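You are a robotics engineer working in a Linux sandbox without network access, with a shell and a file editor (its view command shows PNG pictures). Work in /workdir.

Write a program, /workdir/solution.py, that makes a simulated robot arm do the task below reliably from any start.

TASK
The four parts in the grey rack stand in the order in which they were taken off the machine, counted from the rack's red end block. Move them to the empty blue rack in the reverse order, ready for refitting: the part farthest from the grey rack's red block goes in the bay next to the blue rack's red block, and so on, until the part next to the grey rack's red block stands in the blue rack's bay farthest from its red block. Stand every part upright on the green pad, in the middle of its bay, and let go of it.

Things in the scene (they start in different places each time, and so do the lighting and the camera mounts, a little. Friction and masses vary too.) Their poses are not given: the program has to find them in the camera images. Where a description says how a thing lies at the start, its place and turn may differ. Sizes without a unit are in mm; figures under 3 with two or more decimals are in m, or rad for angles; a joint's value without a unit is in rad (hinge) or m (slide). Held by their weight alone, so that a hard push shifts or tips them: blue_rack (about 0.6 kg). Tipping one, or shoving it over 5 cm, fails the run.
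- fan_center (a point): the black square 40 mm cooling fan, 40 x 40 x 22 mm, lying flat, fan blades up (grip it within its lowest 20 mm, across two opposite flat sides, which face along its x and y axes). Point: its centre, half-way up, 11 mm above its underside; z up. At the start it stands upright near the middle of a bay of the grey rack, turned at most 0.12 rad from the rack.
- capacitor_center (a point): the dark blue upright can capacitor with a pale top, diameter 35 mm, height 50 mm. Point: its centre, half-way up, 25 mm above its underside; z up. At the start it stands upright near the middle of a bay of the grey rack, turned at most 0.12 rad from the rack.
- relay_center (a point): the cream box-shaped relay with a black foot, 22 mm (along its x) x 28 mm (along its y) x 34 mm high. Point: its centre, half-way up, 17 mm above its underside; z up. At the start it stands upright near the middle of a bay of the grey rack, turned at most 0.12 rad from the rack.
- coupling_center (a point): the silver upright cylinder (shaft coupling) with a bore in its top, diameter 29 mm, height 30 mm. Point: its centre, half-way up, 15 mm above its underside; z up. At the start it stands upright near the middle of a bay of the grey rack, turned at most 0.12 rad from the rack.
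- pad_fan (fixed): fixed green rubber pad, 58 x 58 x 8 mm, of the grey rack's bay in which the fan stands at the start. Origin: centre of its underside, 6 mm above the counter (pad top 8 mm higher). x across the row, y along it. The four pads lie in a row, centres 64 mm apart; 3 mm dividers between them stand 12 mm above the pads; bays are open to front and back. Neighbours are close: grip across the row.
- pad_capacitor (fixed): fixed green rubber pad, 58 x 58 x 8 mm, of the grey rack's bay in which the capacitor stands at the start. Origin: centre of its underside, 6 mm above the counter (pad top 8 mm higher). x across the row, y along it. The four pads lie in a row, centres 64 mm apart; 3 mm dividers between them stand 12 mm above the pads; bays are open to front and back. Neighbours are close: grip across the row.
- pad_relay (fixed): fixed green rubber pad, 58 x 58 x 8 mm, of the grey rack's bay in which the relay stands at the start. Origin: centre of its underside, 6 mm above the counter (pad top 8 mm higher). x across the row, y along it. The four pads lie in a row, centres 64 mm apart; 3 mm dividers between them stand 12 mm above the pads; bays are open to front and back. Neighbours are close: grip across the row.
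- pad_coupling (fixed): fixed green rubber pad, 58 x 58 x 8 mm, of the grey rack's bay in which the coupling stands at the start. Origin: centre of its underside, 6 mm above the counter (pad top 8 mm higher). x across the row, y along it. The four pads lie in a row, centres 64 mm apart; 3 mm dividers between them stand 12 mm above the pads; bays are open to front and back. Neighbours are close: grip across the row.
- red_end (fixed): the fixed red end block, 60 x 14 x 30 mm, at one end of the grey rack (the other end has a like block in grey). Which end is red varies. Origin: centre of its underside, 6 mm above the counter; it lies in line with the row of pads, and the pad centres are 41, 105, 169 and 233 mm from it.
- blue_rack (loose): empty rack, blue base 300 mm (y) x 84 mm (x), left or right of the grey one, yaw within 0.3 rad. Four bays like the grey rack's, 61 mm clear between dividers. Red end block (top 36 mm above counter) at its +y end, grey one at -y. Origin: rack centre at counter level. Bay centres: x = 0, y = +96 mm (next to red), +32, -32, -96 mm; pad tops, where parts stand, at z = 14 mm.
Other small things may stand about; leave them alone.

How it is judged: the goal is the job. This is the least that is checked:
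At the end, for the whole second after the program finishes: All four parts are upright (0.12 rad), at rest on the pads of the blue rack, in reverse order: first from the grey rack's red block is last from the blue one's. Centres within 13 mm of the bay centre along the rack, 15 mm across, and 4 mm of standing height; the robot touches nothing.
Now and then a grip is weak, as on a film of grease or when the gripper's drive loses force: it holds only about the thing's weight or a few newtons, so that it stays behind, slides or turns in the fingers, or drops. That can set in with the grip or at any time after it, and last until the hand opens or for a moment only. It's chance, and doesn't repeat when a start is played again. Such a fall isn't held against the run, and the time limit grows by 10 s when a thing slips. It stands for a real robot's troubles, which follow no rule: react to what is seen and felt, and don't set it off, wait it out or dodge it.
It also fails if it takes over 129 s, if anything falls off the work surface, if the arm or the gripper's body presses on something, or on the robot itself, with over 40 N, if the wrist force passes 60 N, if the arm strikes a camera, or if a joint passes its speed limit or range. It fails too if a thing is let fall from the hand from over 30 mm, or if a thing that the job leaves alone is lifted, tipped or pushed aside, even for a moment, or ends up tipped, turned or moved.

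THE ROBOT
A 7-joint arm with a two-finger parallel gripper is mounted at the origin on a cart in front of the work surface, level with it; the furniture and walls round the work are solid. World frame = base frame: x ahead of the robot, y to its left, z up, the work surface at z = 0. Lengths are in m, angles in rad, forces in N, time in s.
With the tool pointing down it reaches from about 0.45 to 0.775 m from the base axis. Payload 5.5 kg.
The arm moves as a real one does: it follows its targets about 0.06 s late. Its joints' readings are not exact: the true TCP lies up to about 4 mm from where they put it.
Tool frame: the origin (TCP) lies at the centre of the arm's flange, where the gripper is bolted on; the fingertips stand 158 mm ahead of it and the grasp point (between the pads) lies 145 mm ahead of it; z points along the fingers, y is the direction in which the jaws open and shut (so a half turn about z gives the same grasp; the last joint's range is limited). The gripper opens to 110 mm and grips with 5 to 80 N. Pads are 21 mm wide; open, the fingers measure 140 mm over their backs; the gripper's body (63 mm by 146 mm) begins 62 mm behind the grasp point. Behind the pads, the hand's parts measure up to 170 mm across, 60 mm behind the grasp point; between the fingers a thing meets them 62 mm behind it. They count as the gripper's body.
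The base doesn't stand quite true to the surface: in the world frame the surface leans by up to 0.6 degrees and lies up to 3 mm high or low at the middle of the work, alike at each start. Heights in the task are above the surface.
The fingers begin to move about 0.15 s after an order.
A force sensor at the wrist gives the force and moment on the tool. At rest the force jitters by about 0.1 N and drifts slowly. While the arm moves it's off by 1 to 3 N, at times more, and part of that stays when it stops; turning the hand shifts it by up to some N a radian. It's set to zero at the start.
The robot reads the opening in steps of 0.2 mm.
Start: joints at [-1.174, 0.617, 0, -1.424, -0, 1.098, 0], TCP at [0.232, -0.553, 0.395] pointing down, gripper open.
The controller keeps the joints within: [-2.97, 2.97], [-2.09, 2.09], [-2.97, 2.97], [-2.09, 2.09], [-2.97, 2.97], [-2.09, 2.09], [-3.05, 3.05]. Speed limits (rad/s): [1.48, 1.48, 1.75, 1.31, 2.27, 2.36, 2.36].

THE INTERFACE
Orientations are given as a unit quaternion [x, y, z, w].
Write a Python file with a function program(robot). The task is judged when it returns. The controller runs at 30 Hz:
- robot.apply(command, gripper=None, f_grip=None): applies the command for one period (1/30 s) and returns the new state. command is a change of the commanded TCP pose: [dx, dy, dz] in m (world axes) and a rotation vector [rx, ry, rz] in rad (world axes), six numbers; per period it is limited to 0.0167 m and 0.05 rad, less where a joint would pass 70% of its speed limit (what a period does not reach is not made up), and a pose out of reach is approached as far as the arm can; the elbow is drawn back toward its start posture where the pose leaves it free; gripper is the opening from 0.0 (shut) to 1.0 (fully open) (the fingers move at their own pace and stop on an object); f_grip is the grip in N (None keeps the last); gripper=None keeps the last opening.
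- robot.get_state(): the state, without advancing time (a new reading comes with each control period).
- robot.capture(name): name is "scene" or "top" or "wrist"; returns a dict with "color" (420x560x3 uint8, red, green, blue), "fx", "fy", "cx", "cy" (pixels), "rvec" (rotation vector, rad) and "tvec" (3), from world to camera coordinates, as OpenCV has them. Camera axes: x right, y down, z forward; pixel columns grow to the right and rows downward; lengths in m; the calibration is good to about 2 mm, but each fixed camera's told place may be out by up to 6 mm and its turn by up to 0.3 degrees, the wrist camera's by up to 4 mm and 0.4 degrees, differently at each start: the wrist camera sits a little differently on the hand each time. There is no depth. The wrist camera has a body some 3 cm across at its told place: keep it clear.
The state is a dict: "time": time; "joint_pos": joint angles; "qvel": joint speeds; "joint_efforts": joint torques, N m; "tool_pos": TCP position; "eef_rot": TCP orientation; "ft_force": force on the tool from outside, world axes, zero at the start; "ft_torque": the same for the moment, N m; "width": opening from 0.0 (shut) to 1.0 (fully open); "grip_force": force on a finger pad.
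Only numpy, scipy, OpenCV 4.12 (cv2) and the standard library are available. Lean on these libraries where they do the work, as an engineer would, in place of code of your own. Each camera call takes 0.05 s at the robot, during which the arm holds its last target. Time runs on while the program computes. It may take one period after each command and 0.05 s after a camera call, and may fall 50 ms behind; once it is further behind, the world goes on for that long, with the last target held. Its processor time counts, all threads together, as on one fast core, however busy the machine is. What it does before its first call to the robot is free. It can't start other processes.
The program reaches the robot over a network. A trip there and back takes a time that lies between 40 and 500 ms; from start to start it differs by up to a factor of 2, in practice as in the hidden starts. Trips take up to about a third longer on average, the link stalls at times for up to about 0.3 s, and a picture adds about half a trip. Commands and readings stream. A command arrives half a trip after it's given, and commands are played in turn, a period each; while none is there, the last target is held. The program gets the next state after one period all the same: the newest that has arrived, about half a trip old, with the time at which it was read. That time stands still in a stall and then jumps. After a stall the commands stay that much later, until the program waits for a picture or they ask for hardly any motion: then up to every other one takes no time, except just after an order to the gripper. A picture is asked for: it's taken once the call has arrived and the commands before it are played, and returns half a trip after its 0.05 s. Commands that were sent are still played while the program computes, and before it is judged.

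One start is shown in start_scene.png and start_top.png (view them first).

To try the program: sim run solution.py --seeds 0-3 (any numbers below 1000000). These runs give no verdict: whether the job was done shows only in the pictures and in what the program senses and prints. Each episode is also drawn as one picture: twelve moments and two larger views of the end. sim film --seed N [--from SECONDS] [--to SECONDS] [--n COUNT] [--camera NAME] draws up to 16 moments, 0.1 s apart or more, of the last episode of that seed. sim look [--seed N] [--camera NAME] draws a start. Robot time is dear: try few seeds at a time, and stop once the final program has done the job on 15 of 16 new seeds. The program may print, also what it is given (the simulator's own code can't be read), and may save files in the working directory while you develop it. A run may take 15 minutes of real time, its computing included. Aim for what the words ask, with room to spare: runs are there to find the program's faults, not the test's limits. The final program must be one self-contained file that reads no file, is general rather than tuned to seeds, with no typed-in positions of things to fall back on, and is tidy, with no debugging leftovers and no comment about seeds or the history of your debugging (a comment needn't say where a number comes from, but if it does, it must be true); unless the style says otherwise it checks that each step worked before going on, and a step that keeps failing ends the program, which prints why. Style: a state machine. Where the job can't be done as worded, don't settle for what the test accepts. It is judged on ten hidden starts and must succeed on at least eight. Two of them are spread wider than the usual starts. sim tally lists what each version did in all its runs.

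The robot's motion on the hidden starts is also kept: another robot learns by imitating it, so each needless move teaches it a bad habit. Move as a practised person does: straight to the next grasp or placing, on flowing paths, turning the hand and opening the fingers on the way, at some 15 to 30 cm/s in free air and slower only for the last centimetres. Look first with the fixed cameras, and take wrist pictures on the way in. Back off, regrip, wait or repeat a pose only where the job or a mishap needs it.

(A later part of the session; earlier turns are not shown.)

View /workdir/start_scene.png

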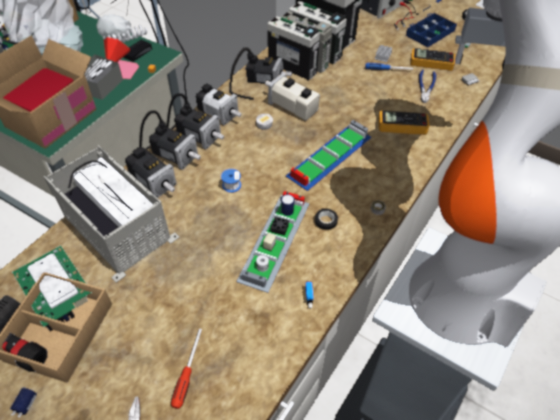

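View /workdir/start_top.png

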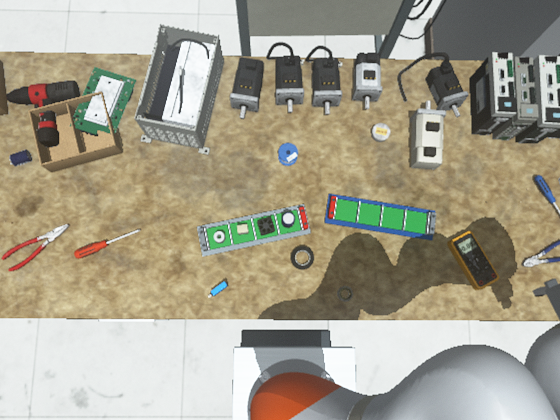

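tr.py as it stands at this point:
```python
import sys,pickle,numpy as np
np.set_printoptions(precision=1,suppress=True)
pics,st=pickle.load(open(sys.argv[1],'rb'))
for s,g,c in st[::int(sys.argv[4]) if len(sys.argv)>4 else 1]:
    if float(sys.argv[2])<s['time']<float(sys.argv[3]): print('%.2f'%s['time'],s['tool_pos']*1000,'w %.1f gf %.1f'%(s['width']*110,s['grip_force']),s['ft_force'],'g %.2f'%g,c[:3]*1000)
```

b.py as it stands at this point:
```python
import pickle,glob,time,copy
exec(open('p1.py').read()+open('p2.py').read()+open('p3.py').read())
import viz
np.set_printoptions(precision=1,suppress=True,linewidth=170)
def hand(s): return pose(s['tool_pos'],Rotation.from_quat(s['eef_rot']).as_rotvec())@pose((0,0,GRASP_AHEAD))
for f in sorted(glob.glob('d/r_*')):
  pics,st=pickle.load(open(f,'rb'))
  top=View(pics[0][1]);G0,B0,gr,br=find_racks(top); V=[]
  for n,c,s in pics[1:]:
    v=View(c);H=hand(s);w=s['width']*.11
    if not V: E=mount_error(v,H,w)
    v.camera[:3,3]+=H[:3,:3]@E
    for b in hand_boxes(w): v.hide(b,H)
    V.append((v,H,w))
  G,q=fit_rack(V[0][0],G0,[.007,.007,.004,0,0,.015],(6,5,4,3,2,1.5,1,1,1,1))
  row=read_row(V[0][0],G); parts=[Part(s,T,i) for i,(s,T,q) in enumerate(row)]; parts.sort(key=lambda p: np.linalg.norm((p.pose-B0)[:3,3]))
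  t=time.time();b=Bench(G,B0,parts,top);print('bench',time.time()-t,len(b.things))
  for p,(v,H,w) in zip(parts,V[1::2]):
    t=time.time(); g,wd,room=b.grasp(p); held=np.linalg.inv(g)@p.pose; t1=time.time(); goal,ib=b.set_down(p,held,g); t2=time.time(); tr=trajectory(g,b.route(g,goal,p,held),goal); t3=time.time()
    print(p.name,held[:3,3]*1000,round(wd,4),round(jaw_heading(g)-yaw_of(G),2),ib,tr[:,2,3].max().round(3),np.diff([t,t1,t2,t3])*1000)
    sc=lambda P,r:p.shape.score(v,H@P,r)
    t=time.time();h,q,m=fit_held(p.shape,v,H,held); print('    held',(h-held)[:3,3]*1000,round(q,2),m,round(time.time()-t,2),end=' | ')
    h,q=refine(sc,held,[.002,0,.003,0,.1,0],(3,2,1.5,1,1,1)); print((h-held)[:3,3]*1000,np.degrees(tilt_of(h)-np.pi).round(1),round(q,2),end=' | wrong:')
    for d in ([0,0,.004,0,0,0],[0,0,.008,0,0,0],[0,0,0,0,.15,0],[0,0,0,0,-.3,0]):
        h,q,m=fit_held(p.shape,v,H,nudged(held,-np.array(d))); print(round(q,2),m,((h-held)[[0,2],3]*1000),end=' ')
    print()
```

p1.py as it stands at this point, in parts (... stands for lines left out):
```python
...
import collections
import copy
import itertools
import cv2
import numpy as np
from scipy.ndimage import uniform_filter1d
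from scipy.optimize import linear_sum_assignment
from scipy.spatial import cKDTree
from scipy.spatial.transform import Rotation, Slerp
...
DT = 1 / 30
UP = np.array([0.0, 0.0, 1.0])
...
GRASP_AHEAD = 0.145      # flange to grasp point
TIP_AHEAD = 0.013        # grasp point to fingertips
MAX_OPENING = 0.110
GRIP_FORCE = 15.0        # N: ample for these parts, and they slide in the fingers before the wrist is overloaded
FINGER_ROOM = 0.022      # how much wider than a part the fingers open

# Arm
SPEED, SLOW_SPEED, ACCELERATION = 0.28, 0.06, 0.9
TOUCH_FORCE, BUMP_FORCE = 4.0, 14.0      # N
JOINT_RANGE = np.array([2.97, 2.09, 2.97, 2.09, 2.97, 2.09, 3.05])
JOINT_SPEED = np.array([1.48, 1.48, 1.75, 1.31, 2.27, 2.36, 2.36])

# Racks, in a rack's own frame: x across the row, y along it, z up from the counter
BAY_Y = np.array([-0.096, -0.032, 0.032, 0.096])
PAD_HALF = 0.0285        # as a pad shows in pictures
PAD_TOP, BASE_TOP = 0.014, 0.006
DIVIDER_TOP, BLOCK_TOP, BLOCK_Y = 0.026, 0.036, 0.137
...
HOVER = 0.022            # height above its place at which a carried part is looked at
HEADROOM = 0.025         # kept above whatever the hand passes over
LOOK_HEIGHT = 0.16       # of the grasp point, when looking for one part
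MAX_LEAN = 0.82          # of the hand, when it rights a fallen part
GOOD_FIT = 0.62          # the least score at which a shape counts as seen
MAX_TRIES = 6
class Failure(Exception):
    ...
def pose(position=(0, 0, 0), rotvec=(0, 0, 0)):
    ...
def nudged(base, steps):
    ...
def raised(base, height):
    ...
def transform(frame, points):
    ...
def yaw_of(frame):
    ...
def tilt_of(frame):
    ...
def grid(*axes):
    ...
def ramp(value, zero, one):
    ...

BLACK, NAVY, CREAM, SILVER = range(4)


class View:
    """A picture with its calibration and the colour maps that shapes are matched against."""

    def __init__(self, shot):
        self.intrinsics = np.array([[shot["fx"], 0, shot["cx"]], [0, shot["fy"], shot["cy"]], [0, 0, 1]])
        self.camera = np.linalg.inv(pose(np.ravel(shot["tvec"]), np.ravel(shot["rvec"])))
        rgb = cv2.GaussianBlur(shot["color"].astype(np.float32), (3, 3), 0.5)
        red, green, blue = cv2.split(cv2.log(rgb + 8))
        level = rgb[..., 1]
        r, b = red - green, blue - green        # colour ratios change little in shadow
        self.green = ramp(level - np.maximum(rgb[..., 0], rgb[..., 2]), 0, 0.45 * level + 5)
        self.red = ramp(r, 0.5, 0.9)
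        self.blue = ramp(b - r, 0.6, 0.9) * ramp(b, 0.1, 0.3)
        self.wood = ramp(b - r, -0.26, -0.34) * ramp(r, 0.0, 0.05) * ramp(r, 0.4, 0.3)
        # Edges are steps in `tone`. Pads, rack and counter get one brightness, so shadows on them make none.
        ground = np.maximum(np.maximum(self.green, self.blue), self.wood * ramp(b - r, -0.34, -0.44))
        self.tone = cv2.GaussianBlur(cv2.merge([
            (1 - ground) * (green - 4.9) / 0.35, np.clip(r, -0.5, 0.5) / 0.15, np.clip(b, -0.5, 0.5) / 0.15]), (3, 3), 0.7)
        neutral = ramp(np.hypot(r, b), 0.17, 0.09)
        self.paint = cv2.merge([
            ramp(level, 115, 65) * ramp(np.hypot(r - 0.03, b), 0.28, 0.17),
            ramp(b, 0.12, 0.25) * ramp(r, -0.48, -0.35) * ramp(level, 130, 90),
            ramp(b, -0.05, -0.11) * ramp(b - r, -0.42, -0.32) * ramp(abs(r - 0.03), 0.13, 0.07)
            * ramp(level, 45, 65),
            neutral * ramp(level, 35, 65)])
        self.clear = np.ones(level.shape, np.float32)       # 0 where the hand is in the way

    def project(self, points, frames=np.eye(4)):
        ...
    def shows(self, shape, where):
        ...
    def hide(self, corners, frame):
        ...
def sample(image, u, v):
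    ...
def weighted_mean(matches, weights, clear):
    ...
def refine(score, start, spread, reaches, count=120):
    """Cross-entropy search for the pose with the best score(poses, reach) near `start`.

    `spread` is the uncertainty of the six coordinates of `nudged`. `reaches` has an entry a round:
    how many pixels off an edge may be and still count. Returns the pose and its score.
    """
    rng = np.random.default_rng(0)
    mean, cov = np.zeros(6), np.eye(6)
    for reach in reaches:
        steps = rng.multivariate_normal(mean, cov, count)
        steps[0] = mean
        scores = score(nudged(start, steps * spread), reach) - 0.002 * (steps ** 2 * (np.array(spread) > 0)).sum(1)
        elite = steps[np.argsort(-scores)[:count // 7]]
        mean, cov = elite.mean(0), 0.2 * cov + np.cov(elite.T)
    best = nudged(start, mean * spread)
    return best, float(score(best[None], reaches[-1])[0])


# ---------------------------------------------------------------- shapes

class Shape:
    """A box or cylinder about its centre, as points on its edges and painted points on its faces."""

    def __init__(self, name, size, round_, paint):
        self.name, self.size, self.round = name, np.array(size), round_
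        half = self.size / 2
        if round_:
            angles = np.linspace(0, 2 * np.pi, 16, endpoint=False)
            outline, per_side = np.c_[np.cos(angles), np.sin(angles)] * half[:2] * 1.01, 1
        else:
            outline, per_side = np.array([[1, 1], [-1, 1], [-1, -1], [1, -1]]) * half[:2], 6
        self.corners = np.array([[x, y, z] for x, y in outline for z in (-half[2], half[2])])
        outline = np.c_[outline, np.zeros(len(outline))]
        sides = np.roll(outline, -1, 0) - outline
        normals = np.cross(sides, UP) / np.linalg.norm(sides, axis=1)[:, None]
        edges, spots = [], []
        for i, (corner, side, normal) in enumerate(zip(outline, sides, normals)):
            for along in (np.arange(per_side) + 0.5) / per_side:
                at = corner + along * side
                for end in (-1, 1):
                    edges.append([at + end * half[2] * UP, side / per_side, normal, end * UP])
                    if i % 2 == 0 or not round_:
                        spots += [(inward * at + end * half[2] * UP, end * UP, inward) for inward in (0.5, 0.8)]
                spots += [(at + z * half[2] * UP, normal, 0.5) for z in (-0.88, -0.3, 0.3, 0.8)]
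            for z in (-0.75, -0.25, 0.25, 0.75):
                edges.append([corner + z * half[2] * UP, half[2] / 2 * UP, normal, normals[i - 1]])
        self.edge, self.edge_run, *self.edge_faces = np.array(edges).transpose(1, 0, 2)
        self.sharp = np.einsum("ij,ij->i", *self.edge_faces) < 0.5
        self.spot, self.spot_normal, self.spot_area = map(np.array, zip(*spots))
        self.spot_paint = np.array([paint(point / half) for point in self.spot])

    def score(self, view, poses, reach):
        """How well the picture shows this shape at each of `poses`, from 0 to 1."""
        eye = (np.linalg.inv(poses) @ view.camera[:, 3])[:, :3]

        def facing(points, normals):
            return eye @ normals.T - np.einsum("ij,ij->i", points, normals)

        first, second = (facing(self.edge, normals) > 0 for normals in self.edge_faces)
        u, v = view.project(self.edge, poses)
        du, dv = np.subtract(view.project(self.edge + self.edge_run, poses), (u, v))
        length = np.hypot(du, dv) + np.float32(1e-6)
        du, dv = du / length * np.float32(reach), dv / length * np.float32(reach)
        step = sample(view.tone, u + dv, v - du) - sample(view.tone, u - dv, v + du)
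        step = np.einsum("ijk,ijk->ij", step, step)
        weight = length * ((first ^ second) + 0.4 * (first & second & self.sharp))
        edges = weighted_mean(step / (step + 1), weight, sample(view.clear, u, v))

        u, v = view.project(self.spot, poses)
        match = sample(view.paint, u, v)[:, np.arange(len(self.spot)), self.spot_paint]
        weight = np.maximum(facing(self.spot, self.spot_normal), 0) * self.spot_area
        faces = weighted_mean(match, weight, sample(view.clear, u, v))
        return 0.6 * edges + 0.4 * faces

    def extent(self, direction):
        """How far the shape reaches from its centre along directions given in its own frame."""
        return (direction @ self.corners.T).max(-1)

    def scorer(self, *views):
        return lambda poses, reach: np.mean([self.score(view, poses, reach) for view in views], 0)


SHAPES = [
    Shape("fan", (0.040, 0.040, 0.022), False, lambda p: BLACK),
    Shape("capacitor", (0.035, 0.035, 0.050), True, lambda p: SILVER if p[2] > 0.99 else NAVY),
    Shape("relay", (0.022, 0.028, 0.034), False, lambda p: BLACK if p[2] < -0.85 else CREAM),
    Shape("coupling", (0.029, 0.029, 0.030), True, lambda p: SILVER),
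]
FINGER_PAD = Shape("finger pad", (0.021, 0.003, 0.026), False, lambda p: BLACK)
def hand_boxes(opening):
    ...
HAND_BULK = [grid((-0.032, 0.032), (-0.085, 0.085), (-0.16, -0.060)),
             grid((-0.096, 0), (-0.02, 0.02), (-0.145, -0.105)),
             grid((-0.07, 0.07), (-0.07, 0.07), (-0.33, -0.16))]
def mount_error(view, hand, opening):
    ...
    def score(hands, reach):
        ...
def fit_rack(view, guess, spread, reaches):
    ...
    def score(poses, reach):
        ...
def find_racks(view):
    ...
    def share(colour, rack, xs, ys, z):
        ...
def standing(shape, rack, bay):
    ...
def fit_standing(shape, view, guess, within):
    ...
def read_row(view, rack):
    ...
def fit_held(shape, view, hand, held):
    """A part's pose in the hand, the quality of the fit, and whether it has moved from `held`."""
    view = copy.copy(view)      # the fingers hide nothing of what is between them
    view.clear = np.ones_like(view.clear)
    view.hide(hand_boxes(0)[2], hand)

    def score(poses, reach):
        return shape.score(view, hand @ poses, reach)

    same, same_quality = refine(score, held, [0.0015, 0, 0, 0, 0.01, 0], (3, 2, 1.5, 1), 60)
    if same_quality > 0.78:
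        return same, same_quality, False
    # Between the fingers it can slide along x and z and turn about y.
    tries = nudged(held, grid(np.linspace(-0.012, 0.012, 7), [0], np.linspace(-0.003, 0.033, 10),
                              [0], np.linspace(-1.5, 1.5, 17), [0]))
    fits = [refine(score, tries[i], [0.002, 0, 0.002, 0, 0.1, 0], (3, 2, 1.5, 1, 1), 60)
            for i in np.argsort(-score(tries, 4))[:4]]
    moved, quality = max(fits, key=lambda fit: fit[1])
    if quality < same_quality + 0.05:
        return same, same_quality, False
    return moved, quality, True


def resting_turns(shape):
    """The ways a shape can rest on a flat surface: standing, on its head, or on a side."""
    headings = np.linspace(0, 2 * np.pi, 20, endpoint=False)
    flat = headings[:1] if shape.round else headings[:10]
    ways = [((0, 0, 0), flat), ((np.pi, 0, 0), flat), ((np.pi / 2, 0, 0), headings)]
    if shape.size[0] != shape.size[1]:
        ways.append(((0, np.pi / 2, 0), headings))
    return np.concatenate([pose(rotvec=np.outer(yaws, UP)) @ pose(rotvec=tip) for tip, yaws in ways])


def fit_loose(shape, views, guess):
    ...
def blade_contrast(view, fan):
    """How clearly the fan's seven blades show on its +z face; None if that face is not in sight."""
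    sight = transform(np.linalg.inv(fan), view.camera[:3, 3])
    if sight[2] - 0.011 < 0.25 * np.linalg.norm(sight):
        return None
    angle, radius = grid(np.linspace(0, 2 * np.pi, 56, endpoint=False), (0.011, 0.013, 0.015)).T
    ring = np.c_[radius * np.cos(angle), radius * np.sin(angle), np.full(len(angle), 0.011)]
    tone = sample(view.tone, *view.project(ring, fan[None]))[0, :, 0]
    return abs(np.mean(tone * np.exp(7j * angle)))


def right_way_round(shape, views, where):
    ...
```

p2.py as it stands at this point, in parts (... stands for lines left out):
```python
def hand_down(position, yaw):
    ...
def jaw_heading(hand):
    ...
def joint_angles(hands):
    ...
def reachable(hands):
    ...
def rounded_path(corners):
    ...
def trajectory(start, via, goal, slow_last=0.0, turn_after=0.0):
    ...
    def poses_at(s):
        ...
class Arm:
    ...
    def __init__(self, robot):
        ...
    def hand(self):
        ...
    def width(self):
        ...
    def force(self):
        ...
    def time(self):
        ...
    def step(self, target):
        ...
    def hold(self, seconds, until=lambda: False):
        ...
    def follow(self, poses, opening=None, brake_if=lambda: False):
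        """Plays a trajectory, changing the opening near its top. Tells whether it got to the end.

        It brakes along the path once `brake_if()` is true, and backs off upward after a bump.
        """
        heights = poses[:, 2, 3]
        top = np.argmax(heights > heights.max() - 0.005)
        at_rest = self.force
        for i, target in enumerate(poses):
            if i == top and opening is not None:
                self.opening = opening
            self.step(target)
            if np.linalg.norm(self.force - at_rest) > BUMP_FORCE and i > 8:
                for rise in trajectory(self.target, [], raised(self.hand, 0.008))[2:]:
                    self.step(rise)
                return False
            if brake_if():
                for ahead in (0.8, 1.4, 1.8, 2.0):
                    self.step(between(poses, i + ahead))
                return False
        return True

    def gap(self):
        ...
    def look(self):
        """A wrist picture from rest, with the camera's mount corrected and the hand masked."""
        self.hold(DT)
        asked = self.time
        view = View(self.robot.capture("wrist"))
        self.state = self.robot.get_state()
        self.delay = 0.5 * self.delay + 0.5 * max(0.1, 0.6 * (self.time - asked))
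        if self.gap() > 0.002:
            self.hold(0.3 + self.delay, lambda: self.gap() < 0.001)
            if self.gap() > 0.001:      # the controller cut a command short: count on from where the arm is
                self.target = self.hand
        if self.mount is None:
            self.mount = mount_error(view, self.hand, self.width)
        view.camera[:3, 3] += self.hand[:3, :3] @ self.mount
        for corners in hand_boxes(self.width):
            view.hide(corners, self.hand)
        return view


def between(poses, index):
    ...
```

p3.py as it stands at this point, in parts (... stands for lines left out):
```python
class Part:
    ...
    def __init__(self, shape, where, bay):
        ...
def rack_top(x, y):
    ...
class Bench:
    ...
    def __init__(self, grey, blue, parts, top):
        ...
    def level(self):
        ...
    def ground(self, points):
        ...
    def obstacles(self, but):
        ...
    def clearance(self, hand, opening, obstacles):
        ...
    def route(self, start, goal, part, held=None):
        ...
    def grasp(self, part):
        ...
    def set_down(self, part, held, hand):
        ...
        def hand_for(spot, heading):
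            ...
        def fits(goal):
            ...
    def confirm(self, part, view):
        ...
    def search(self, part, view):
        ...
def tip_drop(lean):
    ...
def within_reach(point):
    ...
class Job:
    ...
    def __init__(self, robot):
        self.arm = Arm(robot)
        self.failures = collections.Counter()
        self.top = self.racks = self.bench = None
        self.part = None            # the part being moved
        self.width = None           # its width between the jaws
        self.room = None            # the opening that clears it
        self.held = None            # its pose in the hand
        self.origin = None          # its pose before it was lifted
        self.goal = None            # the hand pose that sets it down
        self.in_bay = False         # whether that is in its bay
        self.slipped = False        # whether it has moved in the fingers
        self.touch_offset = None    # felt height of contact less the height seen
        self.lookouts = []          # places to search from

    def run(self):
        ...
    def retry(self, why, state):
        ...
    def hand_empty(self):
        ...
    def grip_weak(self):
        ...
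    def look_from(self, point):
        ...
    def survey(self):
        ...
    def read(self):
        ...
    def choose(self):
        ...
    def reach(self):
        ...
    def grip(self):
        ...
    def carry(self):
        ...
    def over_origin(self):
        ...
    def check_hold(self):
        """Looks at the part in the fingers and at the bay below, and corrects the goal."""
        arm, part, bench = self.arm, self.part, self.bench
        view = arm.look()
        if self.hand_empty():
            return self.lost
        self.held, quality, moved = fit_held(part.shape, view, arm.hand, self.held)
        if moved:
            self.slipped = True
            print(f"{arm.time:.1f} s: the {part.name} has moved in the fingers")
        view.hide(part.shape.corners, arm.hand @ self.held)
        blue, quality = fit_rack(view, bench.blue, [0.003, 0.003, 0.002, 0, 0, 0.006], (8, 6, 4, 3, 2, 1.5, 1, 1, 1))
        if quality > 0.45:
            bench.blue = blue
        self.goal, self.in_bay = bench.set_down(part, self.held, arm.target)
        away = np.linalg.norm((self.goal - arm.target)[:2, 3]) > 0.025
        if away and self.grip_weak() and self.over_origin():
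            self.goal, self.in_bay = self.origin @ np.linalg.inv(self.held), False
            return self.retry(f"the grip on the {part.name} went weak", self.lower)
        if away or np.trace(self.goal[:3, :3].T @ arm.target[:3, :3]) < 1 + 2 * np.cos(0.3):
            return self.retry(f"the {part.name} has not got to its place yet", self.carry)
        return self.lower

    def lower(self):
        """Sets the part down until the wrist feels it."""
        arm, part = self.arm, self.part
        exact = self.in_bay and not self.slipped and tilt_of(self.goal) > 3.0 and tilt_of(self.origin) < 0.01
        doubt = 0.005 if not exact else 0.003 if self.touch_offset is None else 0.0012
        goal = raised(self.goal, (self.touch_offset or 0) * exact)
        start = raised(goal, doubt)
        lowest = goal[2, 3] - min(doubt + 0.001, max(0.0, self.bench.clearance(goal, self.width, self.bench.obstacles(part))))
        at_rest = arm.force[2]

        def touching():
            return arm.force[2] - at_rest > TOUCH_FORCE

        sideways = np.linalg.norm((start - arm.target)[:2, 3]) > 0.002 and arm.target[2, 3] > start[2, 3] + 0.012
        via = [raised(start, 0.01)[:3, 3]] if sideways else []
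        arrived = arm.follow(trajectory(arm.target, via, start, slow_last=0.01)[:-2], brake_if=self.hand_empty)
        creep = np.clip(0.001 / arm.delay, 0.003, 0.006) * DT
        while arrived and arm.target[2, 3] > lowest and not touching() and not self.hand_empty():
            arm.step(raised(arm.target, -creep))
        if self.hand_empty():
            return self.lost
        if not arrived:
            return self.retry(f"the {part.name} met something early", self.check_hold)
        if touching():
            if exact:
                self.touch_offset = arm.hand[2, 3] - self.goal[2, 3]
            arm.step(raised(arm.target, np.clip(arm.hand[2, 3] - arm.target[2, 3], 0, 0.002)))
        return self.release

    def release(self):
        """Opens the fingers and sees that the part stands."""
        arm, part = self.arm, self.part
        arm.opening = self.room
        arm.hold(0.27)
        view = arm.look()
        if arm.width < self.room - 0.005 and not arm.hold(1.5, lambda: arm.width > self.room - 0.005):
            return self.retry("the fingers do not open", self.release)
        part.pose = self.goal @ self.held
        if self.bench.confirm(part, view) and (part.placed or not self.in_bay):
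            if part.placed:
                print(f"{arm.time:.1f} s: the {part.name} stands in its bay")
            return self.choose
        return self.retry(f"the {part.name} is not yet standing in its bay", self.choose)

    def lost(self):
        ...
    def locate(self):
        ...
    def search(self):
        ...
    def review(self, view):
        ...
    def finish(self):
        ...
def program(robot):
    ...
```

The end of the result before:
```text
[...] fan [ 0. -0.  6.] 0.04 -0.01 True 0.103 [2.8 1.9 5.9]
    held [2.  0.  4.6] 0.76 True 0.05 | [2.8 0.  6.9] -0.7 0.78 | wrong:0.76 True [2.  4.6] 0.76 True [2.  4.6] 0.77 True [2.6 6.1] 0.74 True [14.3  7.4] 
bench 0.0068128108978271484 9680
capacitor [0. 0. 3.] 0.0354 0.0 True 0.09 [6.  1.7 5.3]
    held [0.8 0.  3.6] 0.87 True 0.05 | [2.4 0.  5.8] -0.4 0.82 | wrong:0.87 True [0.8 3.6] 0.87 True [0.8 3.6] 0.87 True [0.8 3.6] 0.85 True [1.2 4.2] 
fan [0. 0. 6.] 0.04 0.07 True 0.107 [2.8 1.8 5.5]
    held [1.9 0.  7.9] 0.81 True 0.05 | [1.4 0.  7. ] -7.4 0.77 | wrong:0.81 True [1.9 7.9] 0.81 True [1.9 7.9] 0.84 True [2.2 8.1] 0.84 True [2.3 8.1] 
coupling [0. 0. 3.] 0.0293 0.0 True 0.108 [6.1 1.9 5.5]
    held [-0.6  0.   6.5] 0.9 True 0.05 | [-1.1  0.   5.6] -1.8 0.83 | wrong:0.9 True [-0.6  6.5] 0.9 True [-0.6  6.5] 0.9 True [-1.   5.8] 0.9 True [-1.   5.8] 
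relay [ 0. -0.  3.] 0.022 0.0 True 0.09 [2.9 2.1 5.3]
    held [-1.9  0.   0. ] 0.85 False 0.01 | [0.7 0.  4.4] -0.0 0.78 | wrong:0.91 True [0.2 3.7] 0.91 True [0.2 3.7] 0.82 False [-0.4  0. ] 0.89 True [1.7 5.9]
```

```bash
cd /workdir; python3 - <<'E'
s=open('b.py').read()
s=s[:s.index("    t=time.time();h,q,m=fit_held")]+'''    h,q,m=fit_held(p.shape,v,H,held)
    im=viz.big(pics[2+2*parts.index(p)][1],3); im=(255*(im/255.)**.7).astype(np.uint8); viz.shape(im,v,p.shape,H@h,(0,0,255),3); viz.shape(im,v,p.shape,H@held,(0,255,255),3); IM.append(im[640:1160,620:1060])
while len(IM)%4: IM.append(IM[0]*0)
cv2.imwrite('m.png',np.vstack([np.hstack(IM[i:i+4]) for i in range(0,len(IM),4)]))
'''
open('c.py','w').write('IM=[]\n'+s)
E
python3 c.py >/dev/null
```

View /workdir/m.png

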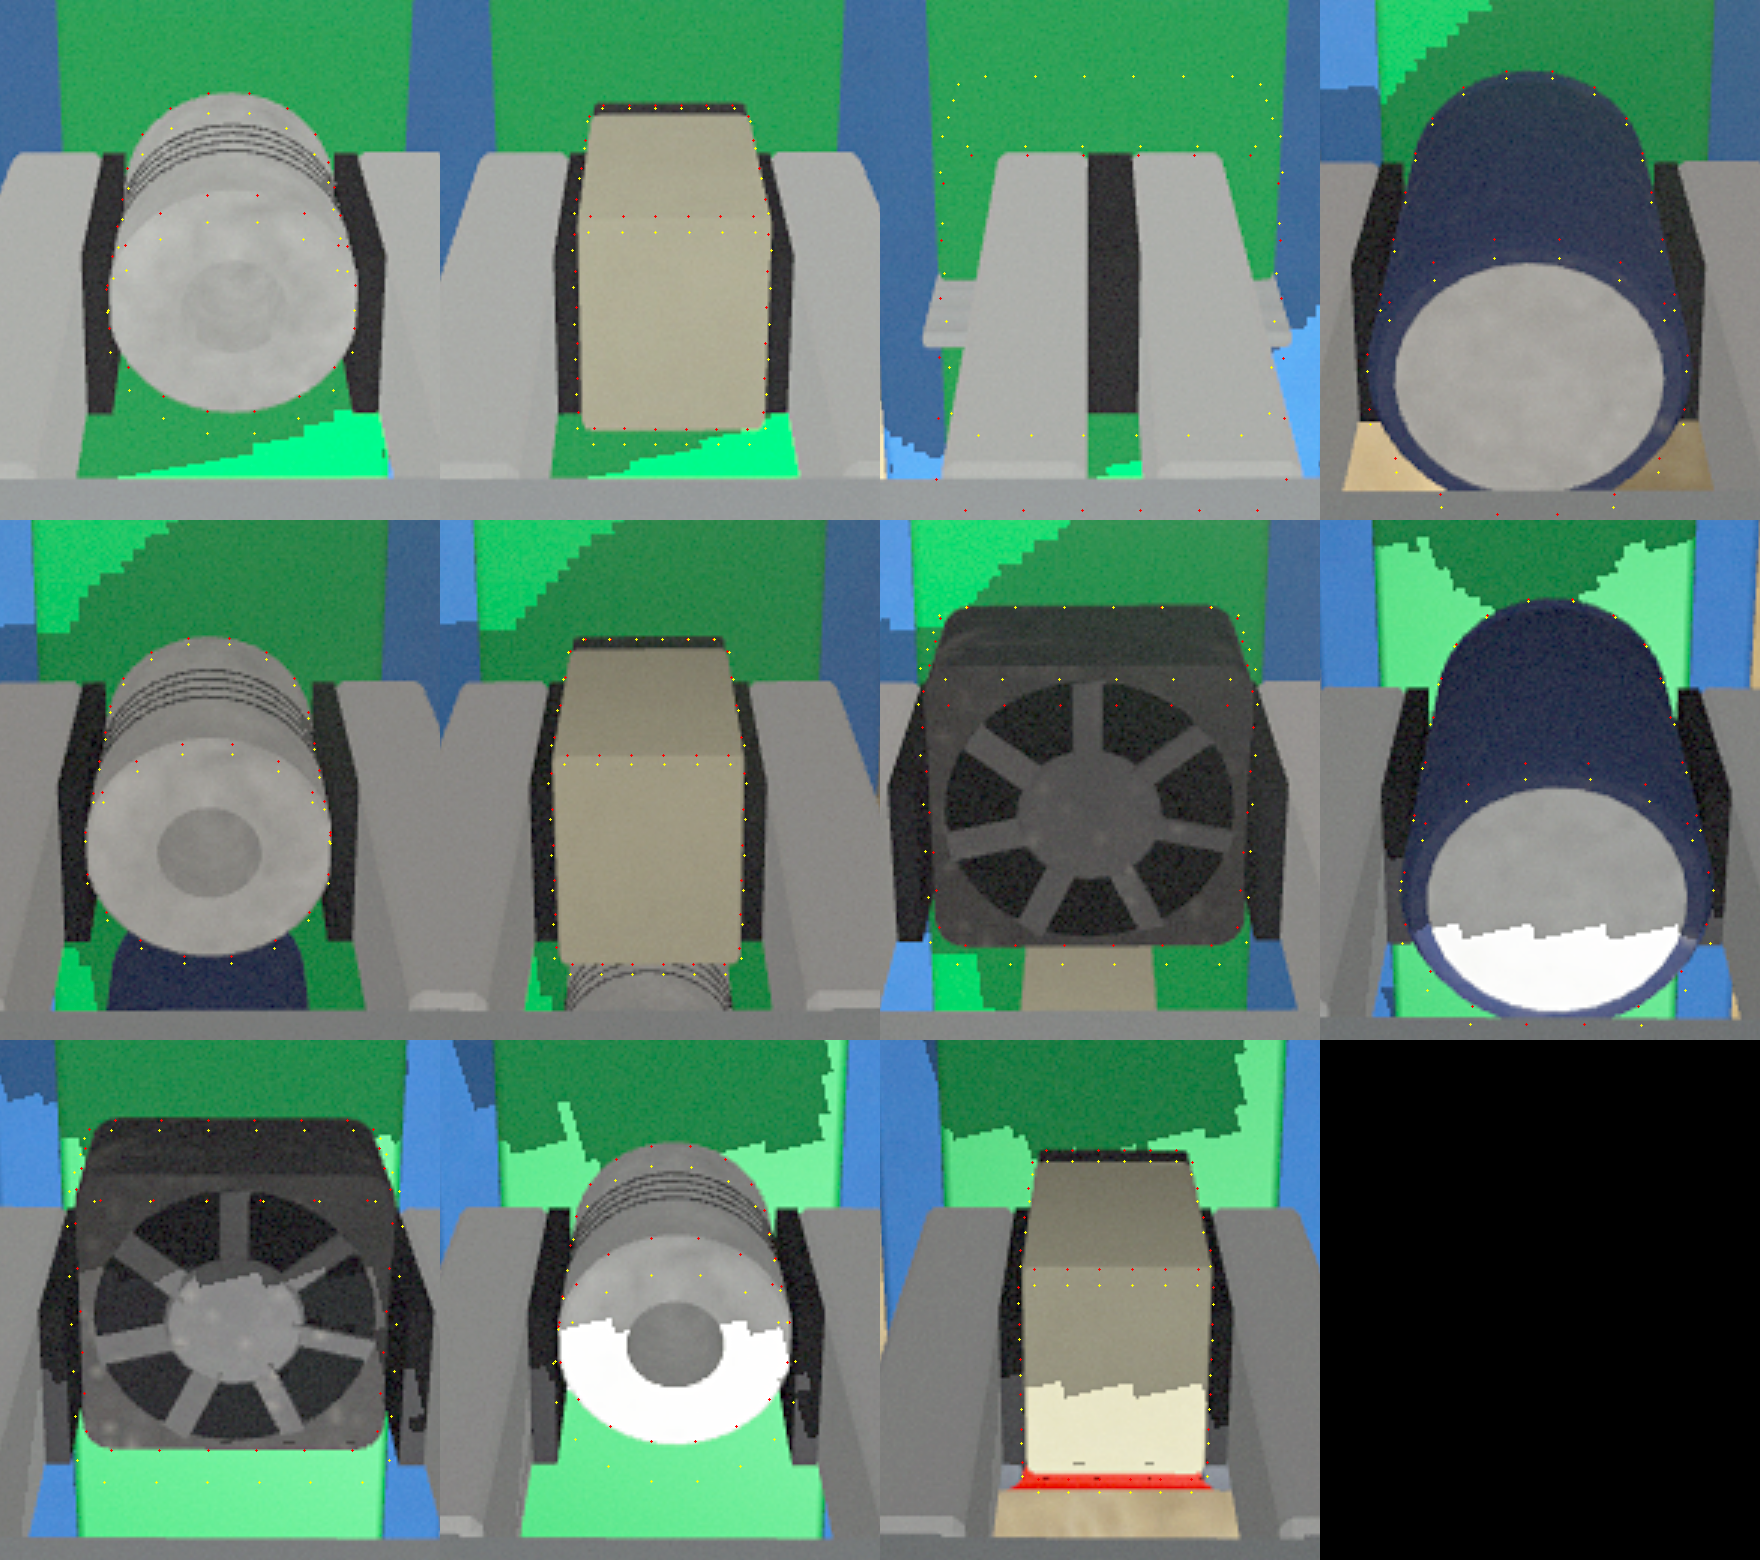

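```bash
cd /workdir; python3 - <<'E'
s=open('p1.py').read()
old=s[s.index("    def __init__(self, name, size"):s.index("        self.corners = np")]
new='''    def __init__(self, name, size, paint, round_=False, bevel=0.0):
        self.name, self.size, self.round = name, np.array(size), round_
        half = self.size / 2
        if round_:
            angles = np.linspace(0, 2 * np.pi, 16, endpoint=False)
            outline = np.c_[np.cos(angles), np.sin(angles)] * half[:2]
        else:
            cuts = [(0, bevel), (bevel, 0)] if bevel else [(0, 0)]
            outline = np.array([(x, y) * (half[:2] - cut) for x, y in ((1, 1), (-1, 1), (-1, -1), (1, -1))
                                for cut in cuts[::x * y]])
'''
s=s.replace(old,new)
s=s.replace('''            for along in (np.arange(per_side) + 0.5) / per_side:
''','''            per_side = 6 if np.linalg.norm(side) > 0.015 else 1
            for along in (np.arange(per_side) + 0.5) / per_side:
''')
s=s.replace('''(0.040, 0.040, 0.022), False, lambda p: BLACK),''','''(0.040, 0.040, 0.020), lambda p: BLACK, bevel=0.0025),     # its frame, without the hub''')
s=s.replace("True, lambda p: SILVER if p[2] > 0.99 else NAVY)","lambda p: SILVER if p[2] > 0.99 else NAVY, round_=True)")
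s=s.replace("True, lambda p: SILVER)","lambda p: SILVER, round_=True)").replace("False, lambda","lambda")
s=s.replace("sight[2] - 0.011","sight[2] - 0.010").replace("np.full(len(angle), 0.011)","np.full(len(angle), 0.010)")
open('p1.py','w').write(s)
E
cat > c.py <<'E'
import pickle,glob,time,copy
exec(open('p1.py').read()+open('p2.py').read()+open('p3.py').read())
np.set_printoptions(precision=1,suppress=True,linewidth=170)
def hand(s): return pose(s['tool_pos'],Rotation.from_quat(s['eef_rot']).as_rotvec())@pose((0,0,GRASP_AHEAD))
for f in sorted(glob.glob('d/r_*')):
 pics,st=pickle.load(open(f,'rb'))
 top=View(pics[0][1]);G0,B0,gr,br=find_racks(top)
 g=[];prev=0;c=[];armed=False
 for s,_,_ in st:
    if s['grip_force']>10 and prev<=10: g.append(hand(s));armed=True
    prev=s['grip_force']
    if armed and s['ft_force'][2]>6: c.append(hand(s)[2,3]-g[-1][2,3]);armed=False
 print('contact - grip',np.array(c)*1000)
 for k in (1,1.01,1.02):
  V=[]
  for n,c,s in pics[1:]:
    v=View(c);H=hand(s);w=s['width']*.11; v.intrinsics[[0,1],[0,1]]*=k
    if not V: E=mount_error(v,H,w)
    v.camera[:3,3]+=H[:3,:3]@E
    for b in hand_boxes(w): v.hide(b,H)
    V.append((v,H,w))
  G,q=fit_rack(V[0][0],G0,[.007,.007,.004,0,0,.015],(6,5,4,3,2,1.5,1,1,1,1))
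  row=read_row(V[0][0],G); parts=[Part(s,T,i) for i,(s,T,q) in enumerate(row)]; parts.sort(key=lambda p: np.linalg.norm((p.pose-B0)[:3,3]))
  B=nudged(B0,np.r_[(G-G0)[:3,3],0,0,0]); o=[]
  for p,gg,(v,H,w) in zip(parts,g,V[1::2]):
    B,_=fit_rack(v,B,[.003,.003,.002,0,0,.006],(8,6,4,3,2,1.5,1,1,1))
    held=np.linalg.inv(gg)@p.pose; held[1,3]=0
    v.clear[:]=1; v.hide(hand_boxes(0)[2],H)
    h,q=refine(lambda P,r:p.shape.score(v,H@P,r),held,[.002,0,.003,0,.05,0],(4,3,2,1.5,1,1,1))
    o.append('%s dz %.1f held %.1f %.1f t%.0f q%.2f'%(p.name[:3],1000*(B-G)[2,3],*((h-held)[[0,2],3]*1000),np.degrees(tilt_of(h)-np.pi),q))
  print(' ',k,E*1000,' | '.join(o),[round(r[2],2) for r in row])
E
python3 c.py
```

```text
contact - grip [1.  1.5]
  1 [ 0.9 -0.2  2.7] cou dz -0.1 held -2.0 1.0 t-2 q0.88 | rel dz -0.4 held 1.6 4.8 t-1 q0.88 | fan dz -0.2 held -1.7 -0.6 t-7 q0.20 [0.9, 0.87, 0.86, 0.86]
  1.01 [ 0.5 -0.2  1.4] cou dz 1.2 held -1.2 -1.0 t-2 q0.88 | rel dz 1.3 held 0.9 2.9 t-1 q0.88 | fan dz 1.7 held 0.7 -7.5 t-8 q0.25 [0.91, 0.87, 0.86, 0.86]
  1.02 [ 0.1 -0.2  0.1] cou dz 2.3 held -2.3 -2.9 t-2 q0.88 | rel dz 3.0 held 0.2 0.9 t-1 q0.89 | fan dz 3.7 held 6.9 -9.4 t-4 q0.34 [0.91, 0.87, 0.86, 0.85]
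contact - grip [2.3 2.5 2.5 2.2]
  1 [-1.  -2.9  2.2] cap dz 1.0 held -0.3 2.1 t-1 q0.82 | cou dz 0.2 held -1.1 0.3 t-2 q0.89 | rel dz 0.7 held 1.3 4.2 t-1 q0.85 | fan dz 0.4 held 0.8 3.9 t-1 q0.82 [0.77, 0.81, 0.86, 0.84]
  1.01 [-1.3 -3.   1. ] cap dz 2.6 held -1.2 -0.6 t-1 q0.81 | cou dz 2.0 held -1.6 -1.6 t-2 q0.89 | rel dz 2.5 held 0.8 2.2 t-1 q0.85 | fan dz 3.2 held 0.2 1.9 t-0 q0.82 [0.77, 0.81, 0.86, 0.85]
  1.02 [-1.7 -3.  -0.2] cap dz 4.2 held -1.7 -2.3 t-1 q0.80 | cou dz 3.7 held -2.1 -3.4 t-2 q0.89 | rel dz 4.1 held 0.3 0.5 t-1 q0.85 | fan dz 4.9 held -0.3 0.1 t-0 q0.82 [0.77, 0.81, 0.86, 0.85]
contact - grip [-2.7 -4.3  2.3 -2.6]
  1 [-2.   0.3  0.8] cap dz -2.6 held 0.3 3.9 t-1 q0.87 | fan dz -4.7 held 0.1 5.8 t-1 q0.85 | cou dz -5.0 held 0.9 -1.8 t-0 q0.40 | rel dz -4.6 held 0.0 -0.0 t-0 q0.40 [0.92, 0.84, 0.92, 0.91]
  1.01 [-2.4  0.3 -0.5] cap dz -2.0 held -0.3 1.6 t-1 q0.85 | fan dz -3.0 held -0.5 3.8 t-1 q0.85 | cou dz -2.8 held 0.8 -1.7 t-0 q0.40 | rel dz -2.7 held 0.0 -0.0 t-0 q0.40 [0.93, 0.84, 0.92, 0.91]
  1.02 [-2.8  0.3 -1.7] cap dz 0.7 held -0.8 -0.6 t-1 q0.84 | fan dz -1.1 held -1.3 1.8 t-1 q0.85 | cou dz -1.0 held 1.0 -1.9 t-0 q0.40 | rel dz -0.9 held 0.0 -0.0 t-0 q0.40 [0.93, 0.84, 0.93, 0.91]
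```

```bash
cd /workdir; python3 - <<'E'
s=open('p1.py').read()
s=s.replace('''    def __init__(self, shot):
        self.intrinsics = np.array([[shot["fx"], 0, shot["cx"]], [0, shot["fy"], shot["cy"]], [0, 0, 1]])
''','''    def __init__(self, shot, zoom=1.0):
        self.intrinsics = np.array([[zoom * shot["fx"], 0, shot["cx"]], [0, zoom * shot["fy"], shot["cy"]], [0, 0, 1]])
''')
s=s.replace("\n# Arm\n","WRIST_ZOOM = 1.01        # on the wrist camera's told focal length: makes seen heights match felt ones\n\n# Arm\n")
s=s.replace("= 4.0, 14.0","= 6.0, 14.0")
old=s[s.index("    same, same_quality = refine"):s.index("def resting_turns")]
new='''    # Between the fingers it can slide along x and z and turn about y.
    seen, quality = refine(score, held, [0.002, 0, 0.003, 0, 0.05, 0], (4, 3, 2, 1.5, 1, 1))
    if quality < 0.78:
        tries = nudged(held, grid(np.linspace(-0.012, 0.012, 7), [0], np.linspace(-0.003, 0.033, 10),
                                  [0], np.linspace(-1.5, 1.5, 17), [0]))
        for i in np.argsort(-score(tries, 4))[:5]:
            other, other_quality = refine(score, tries[i], [0.002, 0, 0.003, 0, 0.1, 0], (3, 2, 1.5, 1, 1), 80)
            if other_quality > quality + 0.03:
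                seen, quality = other, other_quality
    shift = (seen - held)[:3, 3]
    if abs(shift[2]) > 0.004 or angle_between(seen, held) > 0.08:
        return seen, True
    # One picture tells distance less well than the grip does: keep only the direction in which it is seen.
    sight = transform(np.linalg.inv(hand), view.camera[:3, 3]) - seen[:3, 3]
    return nudged(held, [shift[0] - shift[2] * sight[0] / sight[2], 0, 0, 0, 0, 0]), False


'''
s=s.replace(old,new).replace("in the hand, the quality of the fit, and whether","in the hand, and whether")
s=s.replace('''def grid(''','''def angle_between(first, second):
    return Rotation.from_matrix(first[:3, :3].T @ second[:3, :3]).magnitude()


def grid(''')
open('p1.py','w').write(s)
s=open('p2.py').read()
s=s.replace('capture("wrist"))','capture("wrist"), WRIST_ZOOM)')
s=s.replace('''                for rise in trajectory(self.target, [], raised(self.hand, 0.008))[2:]:
                    self.step(rise)
''','''                self.back_off()
''')
s=s.replace('''    def gap(''','''    def back_off(self):
        for target in trajectory(self.target, [], raised(self.hand, 0.008))[2:]:
            self.step(target)

    def gap(''')
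open('p2.py','w').write(s)
s=open('p3.py').read()
s=s.replace("self.held, quality, moved =","self.held, moved =")
s=s.replace("np.trace(self.goal[:3, :3].T @ arm.target[:3, :3]) < 1 + 2 * np.cos(0.3)","angle_between(self.goal, arm.target) > 0.3")
s=s.replace("        self.touch_offset = None    # felt height of contact less the height seen\n","")
old=s[s.index("        exact = self.in_bay"):s.index("    def release(")]
new='''        exact = self.in_bay and not self.slipped and tilt_of(self.origin) < 0.01
        doubt = 0.0015 if exact else 0.005      # how far off the height of contact may be
        room = self.bench.clearance(self.goal, self.width, self.bench.obstacles(part))
        start, depth = raised(self.goal, doubt), doubt + np.clip(room - 0.001, 0, doubt + 0.0005)
        sideways = np.linalg.norm((start - arm.target)[:2, 3]) > 0.004 and arm.target[2, 3] > start[2, 3] + 0.014
        path = list(trajectory(arm.target, [raised(start, 0.012)[:3, 3]] * int(sideways), start, slow_last=0.01)[:-2])
        # The creep is the slower, the later the force readings come.
        creep = np.clip(0.001 / arm.delay, 0.003, 0.006) * DT
        path += [raised(start, -sunk) for sunk in np.arange(0, depth, creep)]
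        at_rest = arm.force[2]
        for target in path:
            arm.step(target)
            if self.hand_empty():
                arm.back_off()
                return self.lost
            if arm.force[2] - at_rest > TOUCH_FORCE:
                if (arm.hand - self.goal)[2, 3] > 0.012:
                    arm.back_off()
                    return self.retry(f"the {part.name} met something on its way down", self.check_hold)
                arm.step(raised(target, np.clip((arm.hand - target)[2, 3], 0, 0.002)))
                break
        return self.release

'''
s=s.replace(old,new)
open('p3.py','w').write(s)
E
python3 tr.py d/r_215611605.pkl 18.8 22 2 | cut -c1-70
cat >> wrap.py <<'E'

_run=Job.run
def _traced(self):
    state=self.survey; log=[]
    try:
        while state:
            log.append('%s@%.1f'%(state.__name__,self.arm.time))
            if state.__name__=='release': log.append('[dz %.1f F %.0f]'%(1000*(self.arm.hand-self.goal)[2,3],self.arm.force[2]))
            if state.__name__=='choose' and self.part is not None and not self.part.placed: log.append('[%s %s tilt %.2f axis %s]'%(self.part.name,(self.part.pose[:3,3]*1000).round(),tilt_of(self.part.pose),self.part.pose[:3,2].round(2)))
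            state=state()
    finally:
        print(' '.join(log),'delay %.2f'%self.arm.delay)
        if self.bench: print([(p.name,(1000*(np.linalg.inv(standing(p.shape,self.bench.blue,p.bay))@p.pose)[:3,3]).round(1).tolist()) for p in self.bench.parts])
Job.run=_traced
E
mkdir -p old; mv d/r_* old/; cat p1.py p2.py p3.py wrap.py > dev.py; sim run dev.py --seeds 4-7
```

```text
18.84 [499.8 308.8 176.5] w 41.8 gf 0.0 [ 0.1 -0.4  0. ] g 0.00 [0. 0.
18.91 [499.8 308.8 176.5] w 28.6 gf 15.0 [ 0.  -0.5 -0.1] g 0.00 [0. 0
18.97 [499.8 308.8 176.5] w 28.6 gf 15.0 [ 0.1 -0.3 -0.1] g 0.00 [0.  
18.97 [499.8 308.8 176.5] w 28.6 gf 15.0 [ 0.1 -0.3 -0.1] g 0.00 [0.  
18.97 [499.8 308.8 176.5] w 28.6 gf 15.0 [ 0.1 -0.3 -0.1] g 0.00 [0.  
19.18 [499.8 308.8 176.6] w 28.6 gf 15.0 [-0.4 -0.1 -0.5] g 0.00 [0.  
19.24 [499.8 308.8 176.9] w 28.6 gf 15.0 [-0.3 -0.7 -1.3] g 0.00 [0.  
19.32 [499.8 308.8 179.2] w 28.6 gf 15.0 [-0.1 -0.4 -2.4] g 0.00 [ 0.1
19.38 [499.7 308.8 183.5] w 28.6 gf 15.0 [-0.4  0.4 -4.2] g 0.00 [ 0.3
19.44 [499.7 308.8 192.2] w 28.6 gf 15.0 [-0.3  0.1 -4.1] g 0.00 [ 0.6
19.52 [499.8 308.8 206.1] w 28.6 gf 15.0 [-0.1 -0.9 -2. ] g 0.00 [ 0.8
19.58 [499.9 307.6 219.9] w 28.6 gf 15.0 [-0.8  1.1 -1.1] g 0.00 [ 1. 
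19.64 [500.4 304.1 231. ] w 28.6 gf 15.0 [ 0.6  0.6 -0.1] g 0.00 [ 1.1
19.70 [501.1 297.6 240.3] w 28.6 gf 15.0 [-0.9  1.8  0.2] g 0.00 [ 1.1
19.78 [502.8 283.1 250.5] w 28.6 gf 15.0 [-0.7  1.   1.1] g 0.00 [ 1.1
19.84 [504.5 269.6 255.5] w 28.6 gf 15.0 [-0.9 -0.4  1. ] g 0.00 [ 1.1
19.90 [506.3 254.1 258.5] w 28.6 gf 15.0 [-2.7  1.2  0.4] g 0.00 [ 1.1
19.98 [508.7 233.3 259.9] w 28.6 gf 15.0 [-0.7 -1.5  0.1] g 0.00 [ 1.1
20.04 [510.8 214.7 260.1] w 28.6 gf 15.0 [-0.4  0.1  0.1] g 0.00 [ 1.1
20.11 [512.9 196.1 260. ] w 28.6 gf 15.0 [ 0.2  0.1 -0.7] g 0.00 [ 1.1
20.18 [515.1 177.6 260. ] w 28.6 gf 15.0 [ 1.2  0.1 -1.1] g 0.00 [ 1.1
20.25 [517.5 156.7 260. ] w 28.6 gf 15.0 [ 0.7  0.  -1. ] g 0.00 [ 1.1
20.30 [519.1 142.8 260. ] w 28.6 gf 15.0 [ 0.2 -0.7 -0.7] g 0.00 [ 1.1
20.38 [521.5 121.9 260. ] w 28.6 gf 15.0 [ 0.5 -0.2 -1.7] g 0.00 [ 1.1
20.44 [523.6 103.4 260. ] w 28.6 gf 15.0 [0.  0.4 0.4] g 0.00 [ 1.1 -9
20.51 [525.8  84.9 260. ] w 28.6 gf 15.0 [-1.9  0.3 -1.4] g 0.00 [ 1. 
20.57 [527.9  66.3 260. ] w 28.6 gf 15.0 [-1.2  0.  -3. ] g 0.00 [ 0.8
20.63 [529.8  50.1 260. ] w 28.6 gf 15.0 [-0.2  2.3 -0.5] g 0.00 [ 0.6
20.71 [532.2  29.3 259.1] w 28.6 gf 15.0 [ 1.8  1.3 -0.3] g 0.00 [ 0.4
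20.77 [534.3  11.3 256.5] w 28.6 gf 15.0 [ 0.5 -0.3  0.7] g 0.00 [ 0.2
20.84 [536.2  -4.9 251.3] w 28.6 gf 15.0 [-0.6 -2.8  1. ] g 0.00 [ 0. 
20.91 [537.6 -17.6 243.7] w 28.6 gf 15.0 [-0.7 -3.1  1.4] g 0.00 [ 0. 
20.98 [538.7 -27.1 232.6] w 28.6 gf 15.0 [ 1.  -2.6  0.3] g 0.00 [ 0. 
21.04 [539.1 -31.  222.8] w 28.6 gf 15.0 [-0.4 -0.7  0.6] g 0.00 [ 0. 
21.43 [539.2 -32.6 200.9] w 28.6 gf 15.0 [-0.  -0.2 -0.8] g 0.00 [-0. 
21.50 [539.2 -32.6 200.9] w 28.6 gf 15.0 [ 0.1 -0.1 -0.5] g 0.00 [-0. 
21.56 [539.3 -32.6 200.7] w 28.6 gf 15.0 [-0.3 -0.3 -0.4] g 0.00 [-0. 
21.64 [539.3 -32.6 198.7] w 28.6 gf 15.0 [-0.7 -0.2  1. ] g 0.00 [-0. 
21.70 [539.3 -32.6 195.3] w 28.6 gf 15.0 [-0.9 -0.9  1.7] g 0.00 [-0. 
21.76 [539.2 -32.6 190.3] w 28.6 gf 15.0 [ 0.  -1.1 -0. ] g 0.00 [-0. 
21.84 [539.1 -32.7 182.8] w 28.6 gf 15.0 [ 0.7 -1.4 -2. ] g 0.00 [-0. 
21.90 [539.  -32.7 178.8] w 28.6 gf 15.0 [-0.9 -0.6 10.1] g 0.00 [-0. 
21.96 [539.1 -32.7 176.3] w 28.6 gf 15.0 [-7.9  0.8 29.9] g 0.00 [-0. 
seed 4: ran (30.77 s, 0.4 s of it while the program computed)
  peaks (forces smoothed over 0.04 s; joint_speed as a share of its limit): {'wrist_N': 24.41, 'joint_speed': 0.45}
  printed:
    from the grey rack's red block: coupling, fan, relay, capacitor
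    9.4 s: the coupling stands in its bay
    15.7 s: the fan stands in its bay
    21.8 s: the relay stands in its bay
    28.2 s: the capacitor stands in its bay
    29.3 s: done
    survey@0.0 read@0.0 choose@3.8 reach@3.8 grip@5.1 carry@5.6 check_hold@7.6 lower@8.0 release@9.0 [dz -0.4 F 13] choose@9.4 reach@9.4 grip@11.8 carry@12.2 check_hold@14.2 lower@14.4 release@15.2 [dz 0.8 F 17] choose@15.7 reach@15.7 grip@18.1 carry@18.5 check_hold@20.5 lower@20.7 release@21.4 [dz 1.1 F 21] choose@21.8 reach@21.8 grip@24.4 carry@24.7 check_hold@26.7 lower@26.9 release@27.8 [dz 0.6 F 18] choose@28.2 finish@28.2 delay 0.11
    [('coupling', [-0.6, -1.8, 0.6]), ('fan', [-0.2, -0.5, -0.4]), ('relay', [0.4, -0.7, -0.6]), ('capacitor', [0.5, -0.4, 0.0])]
    d/r_216167223.pkl
seed 5: ran (30.79 s, 0.53 s of it while the program computed)
  peaks (forces smoothed over 0.04 s; joint_speed as a share of its limit): {'wrist_N': 29.03, 'joint_speed': 0.5}
  printed:
    from the grey rack's red block: relay, fan, capacitor, coupling
    7.5 s: the relay stands in its bay
    13.7 s: the fan stands in its bay
    19.1 s: the capacitor has moved in the fingers
    20.3 s: the capacitor stands in its bay
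    28.1 s: the coupling stands in its bay
    29.3 s: done
    survey@0.0 read@0.0 choose@2.3 reach@2.3 grip@4.0 carry@4.4 check_hold@5.7 lower@6.0 release@7.0 [dz -0.6 F 22] choose@7.5 reach@7.5 grip@9.5 carry@9.9 check_hold@11.8 lower@12.2 release@13.2 [dz -0.6 F 21] choose@13.7 reach@13.7 grip@16.0 carry@16.5 check_hold@18.8 lower@19.1 release@19.8 [dz 5.2 F 15] choose@20.3 reach@20.3 grip@23.1 carry@23.6 check_hold@26.5 lower@26.7 release@27.4 [dz 0.9 F 6] choose@28.1 finish@28.1 delay 0.14
    [('relay', [0.9, -0.9, -1.5]), ('fan', [0.5, -1.6, -0.5]), ('capacitor', [0.2, 0.1, -0.7]), ('coupling', [-0.0, 0.0, 0.0])]
    d/r_216167234.pkl
seed 6: ran (31.71 s, 0.17 s of it while the program computed)
  peaks (forces smoothed over 0.04 s; joint_speed as a share of its limit): {'wrist_N': 25.38, 'joint_speed': 0.51}
  printed:
    from the grey rack's red block: coupling, capacitor, fan, relay
    9.4 s: the coupling stands in its bay
    16.4 s: the capacitor stands in its bay
    22.9 s: the fan stands in its bay
    29.2 s: the relay stands in its bay
    30.4 s: done
    survey@0.0 read@0.0 choose@3.7 reach@3.7 grip@5.1 carry@5.4 check_hold@7.5 lower@7.8 release@8.9 [dz -1.2 F -0] choose@9.4 reach@9.4 grip@11.9 carry@12.4 check_hold@14.3 lower@14.9 release@15.9 [dz -0.1 F 14] choose@16.4 reach@16.4 grip@18.9 carry@19.3 check_hold@21.2 lower@21.6 release@22.4 [dz 0.6 F 24] choose@22.9 reach@22.9 grip@25.3 carry@25.7 check_hold@27.6 lower@27.9 release@28.8 [dz 0.3 F 23] choose@29.2 finish@29.2 delay 0.12
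    [('coupling', [-0.3, -2.5, 1.9]), ('capacitor', [-0.4, -0.6, 0.2]), ('fan', [0.0, -0.4, -0.3]), ('relay', [0.1, -0.7, 0.0])]
    d/r_216168564.pkl
seed 7: ran (29.25 s, 0.33 s of it while the program computed)
  peaks (forces smoothed over 0.04 s; joint_speed as a share of its limit): {'wrist_N': 26.88, 'joint_speed': 0.46}
  printed:
    from the grey rack's red block: relay, fan, capacitor, coupling
    7.3 s: the relay stands in its bay
    13.1 s: the fan stands in its bay
    19.4 s: the capacitor stands in its bay
    26.7 s: the coupling stands in its bay
    27.9 s: done
    survey@0.0 read@0.0 choose@2.5 reach@2.5 grip@4.1 carry@4.4 check_hold@5.7 lower@6.0 release@6.9 [dz -0.3 F 14] choose@7.3 reach@7.3 grip@9.1 carry@9.5 check_hold@11.3 lower@11.7 release@12.6 [dz 0.6 F 15] choose@13.1 reach@13.1 grip@15.4 carry@15.8 check_hold@18.0 lower@18.3 release@18.9 [dz 1.7 F 26] choose@19.4 reach@19.4 grip@22.0 carry@22.6 check_hold@25.4 lower@25.7 release@26.3 [dz 1.9 F 25] choose@26.7 finish@26.7 delay 0.11
    [('relay', [-0.5, 0.0, -0.2]), ('fan', [-0.3, -1.1, -0.2]), ('capacitor', [0.0, 0.1, -0.5]), ('coupling', [0.2, 0.4, 0.0])]
    d/r_216168868.pkl
seed 4 drawn, picture: /workdir/pics/film_11_4.png
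seed 5 drawn, picture: /workdir/pics/film_11_5.png
seed 6 drawn, picture: /workdir/pics/film_11_6.png
seed 7 drawn, picture: /workdir/pics/film_11_7.png
4 run
```

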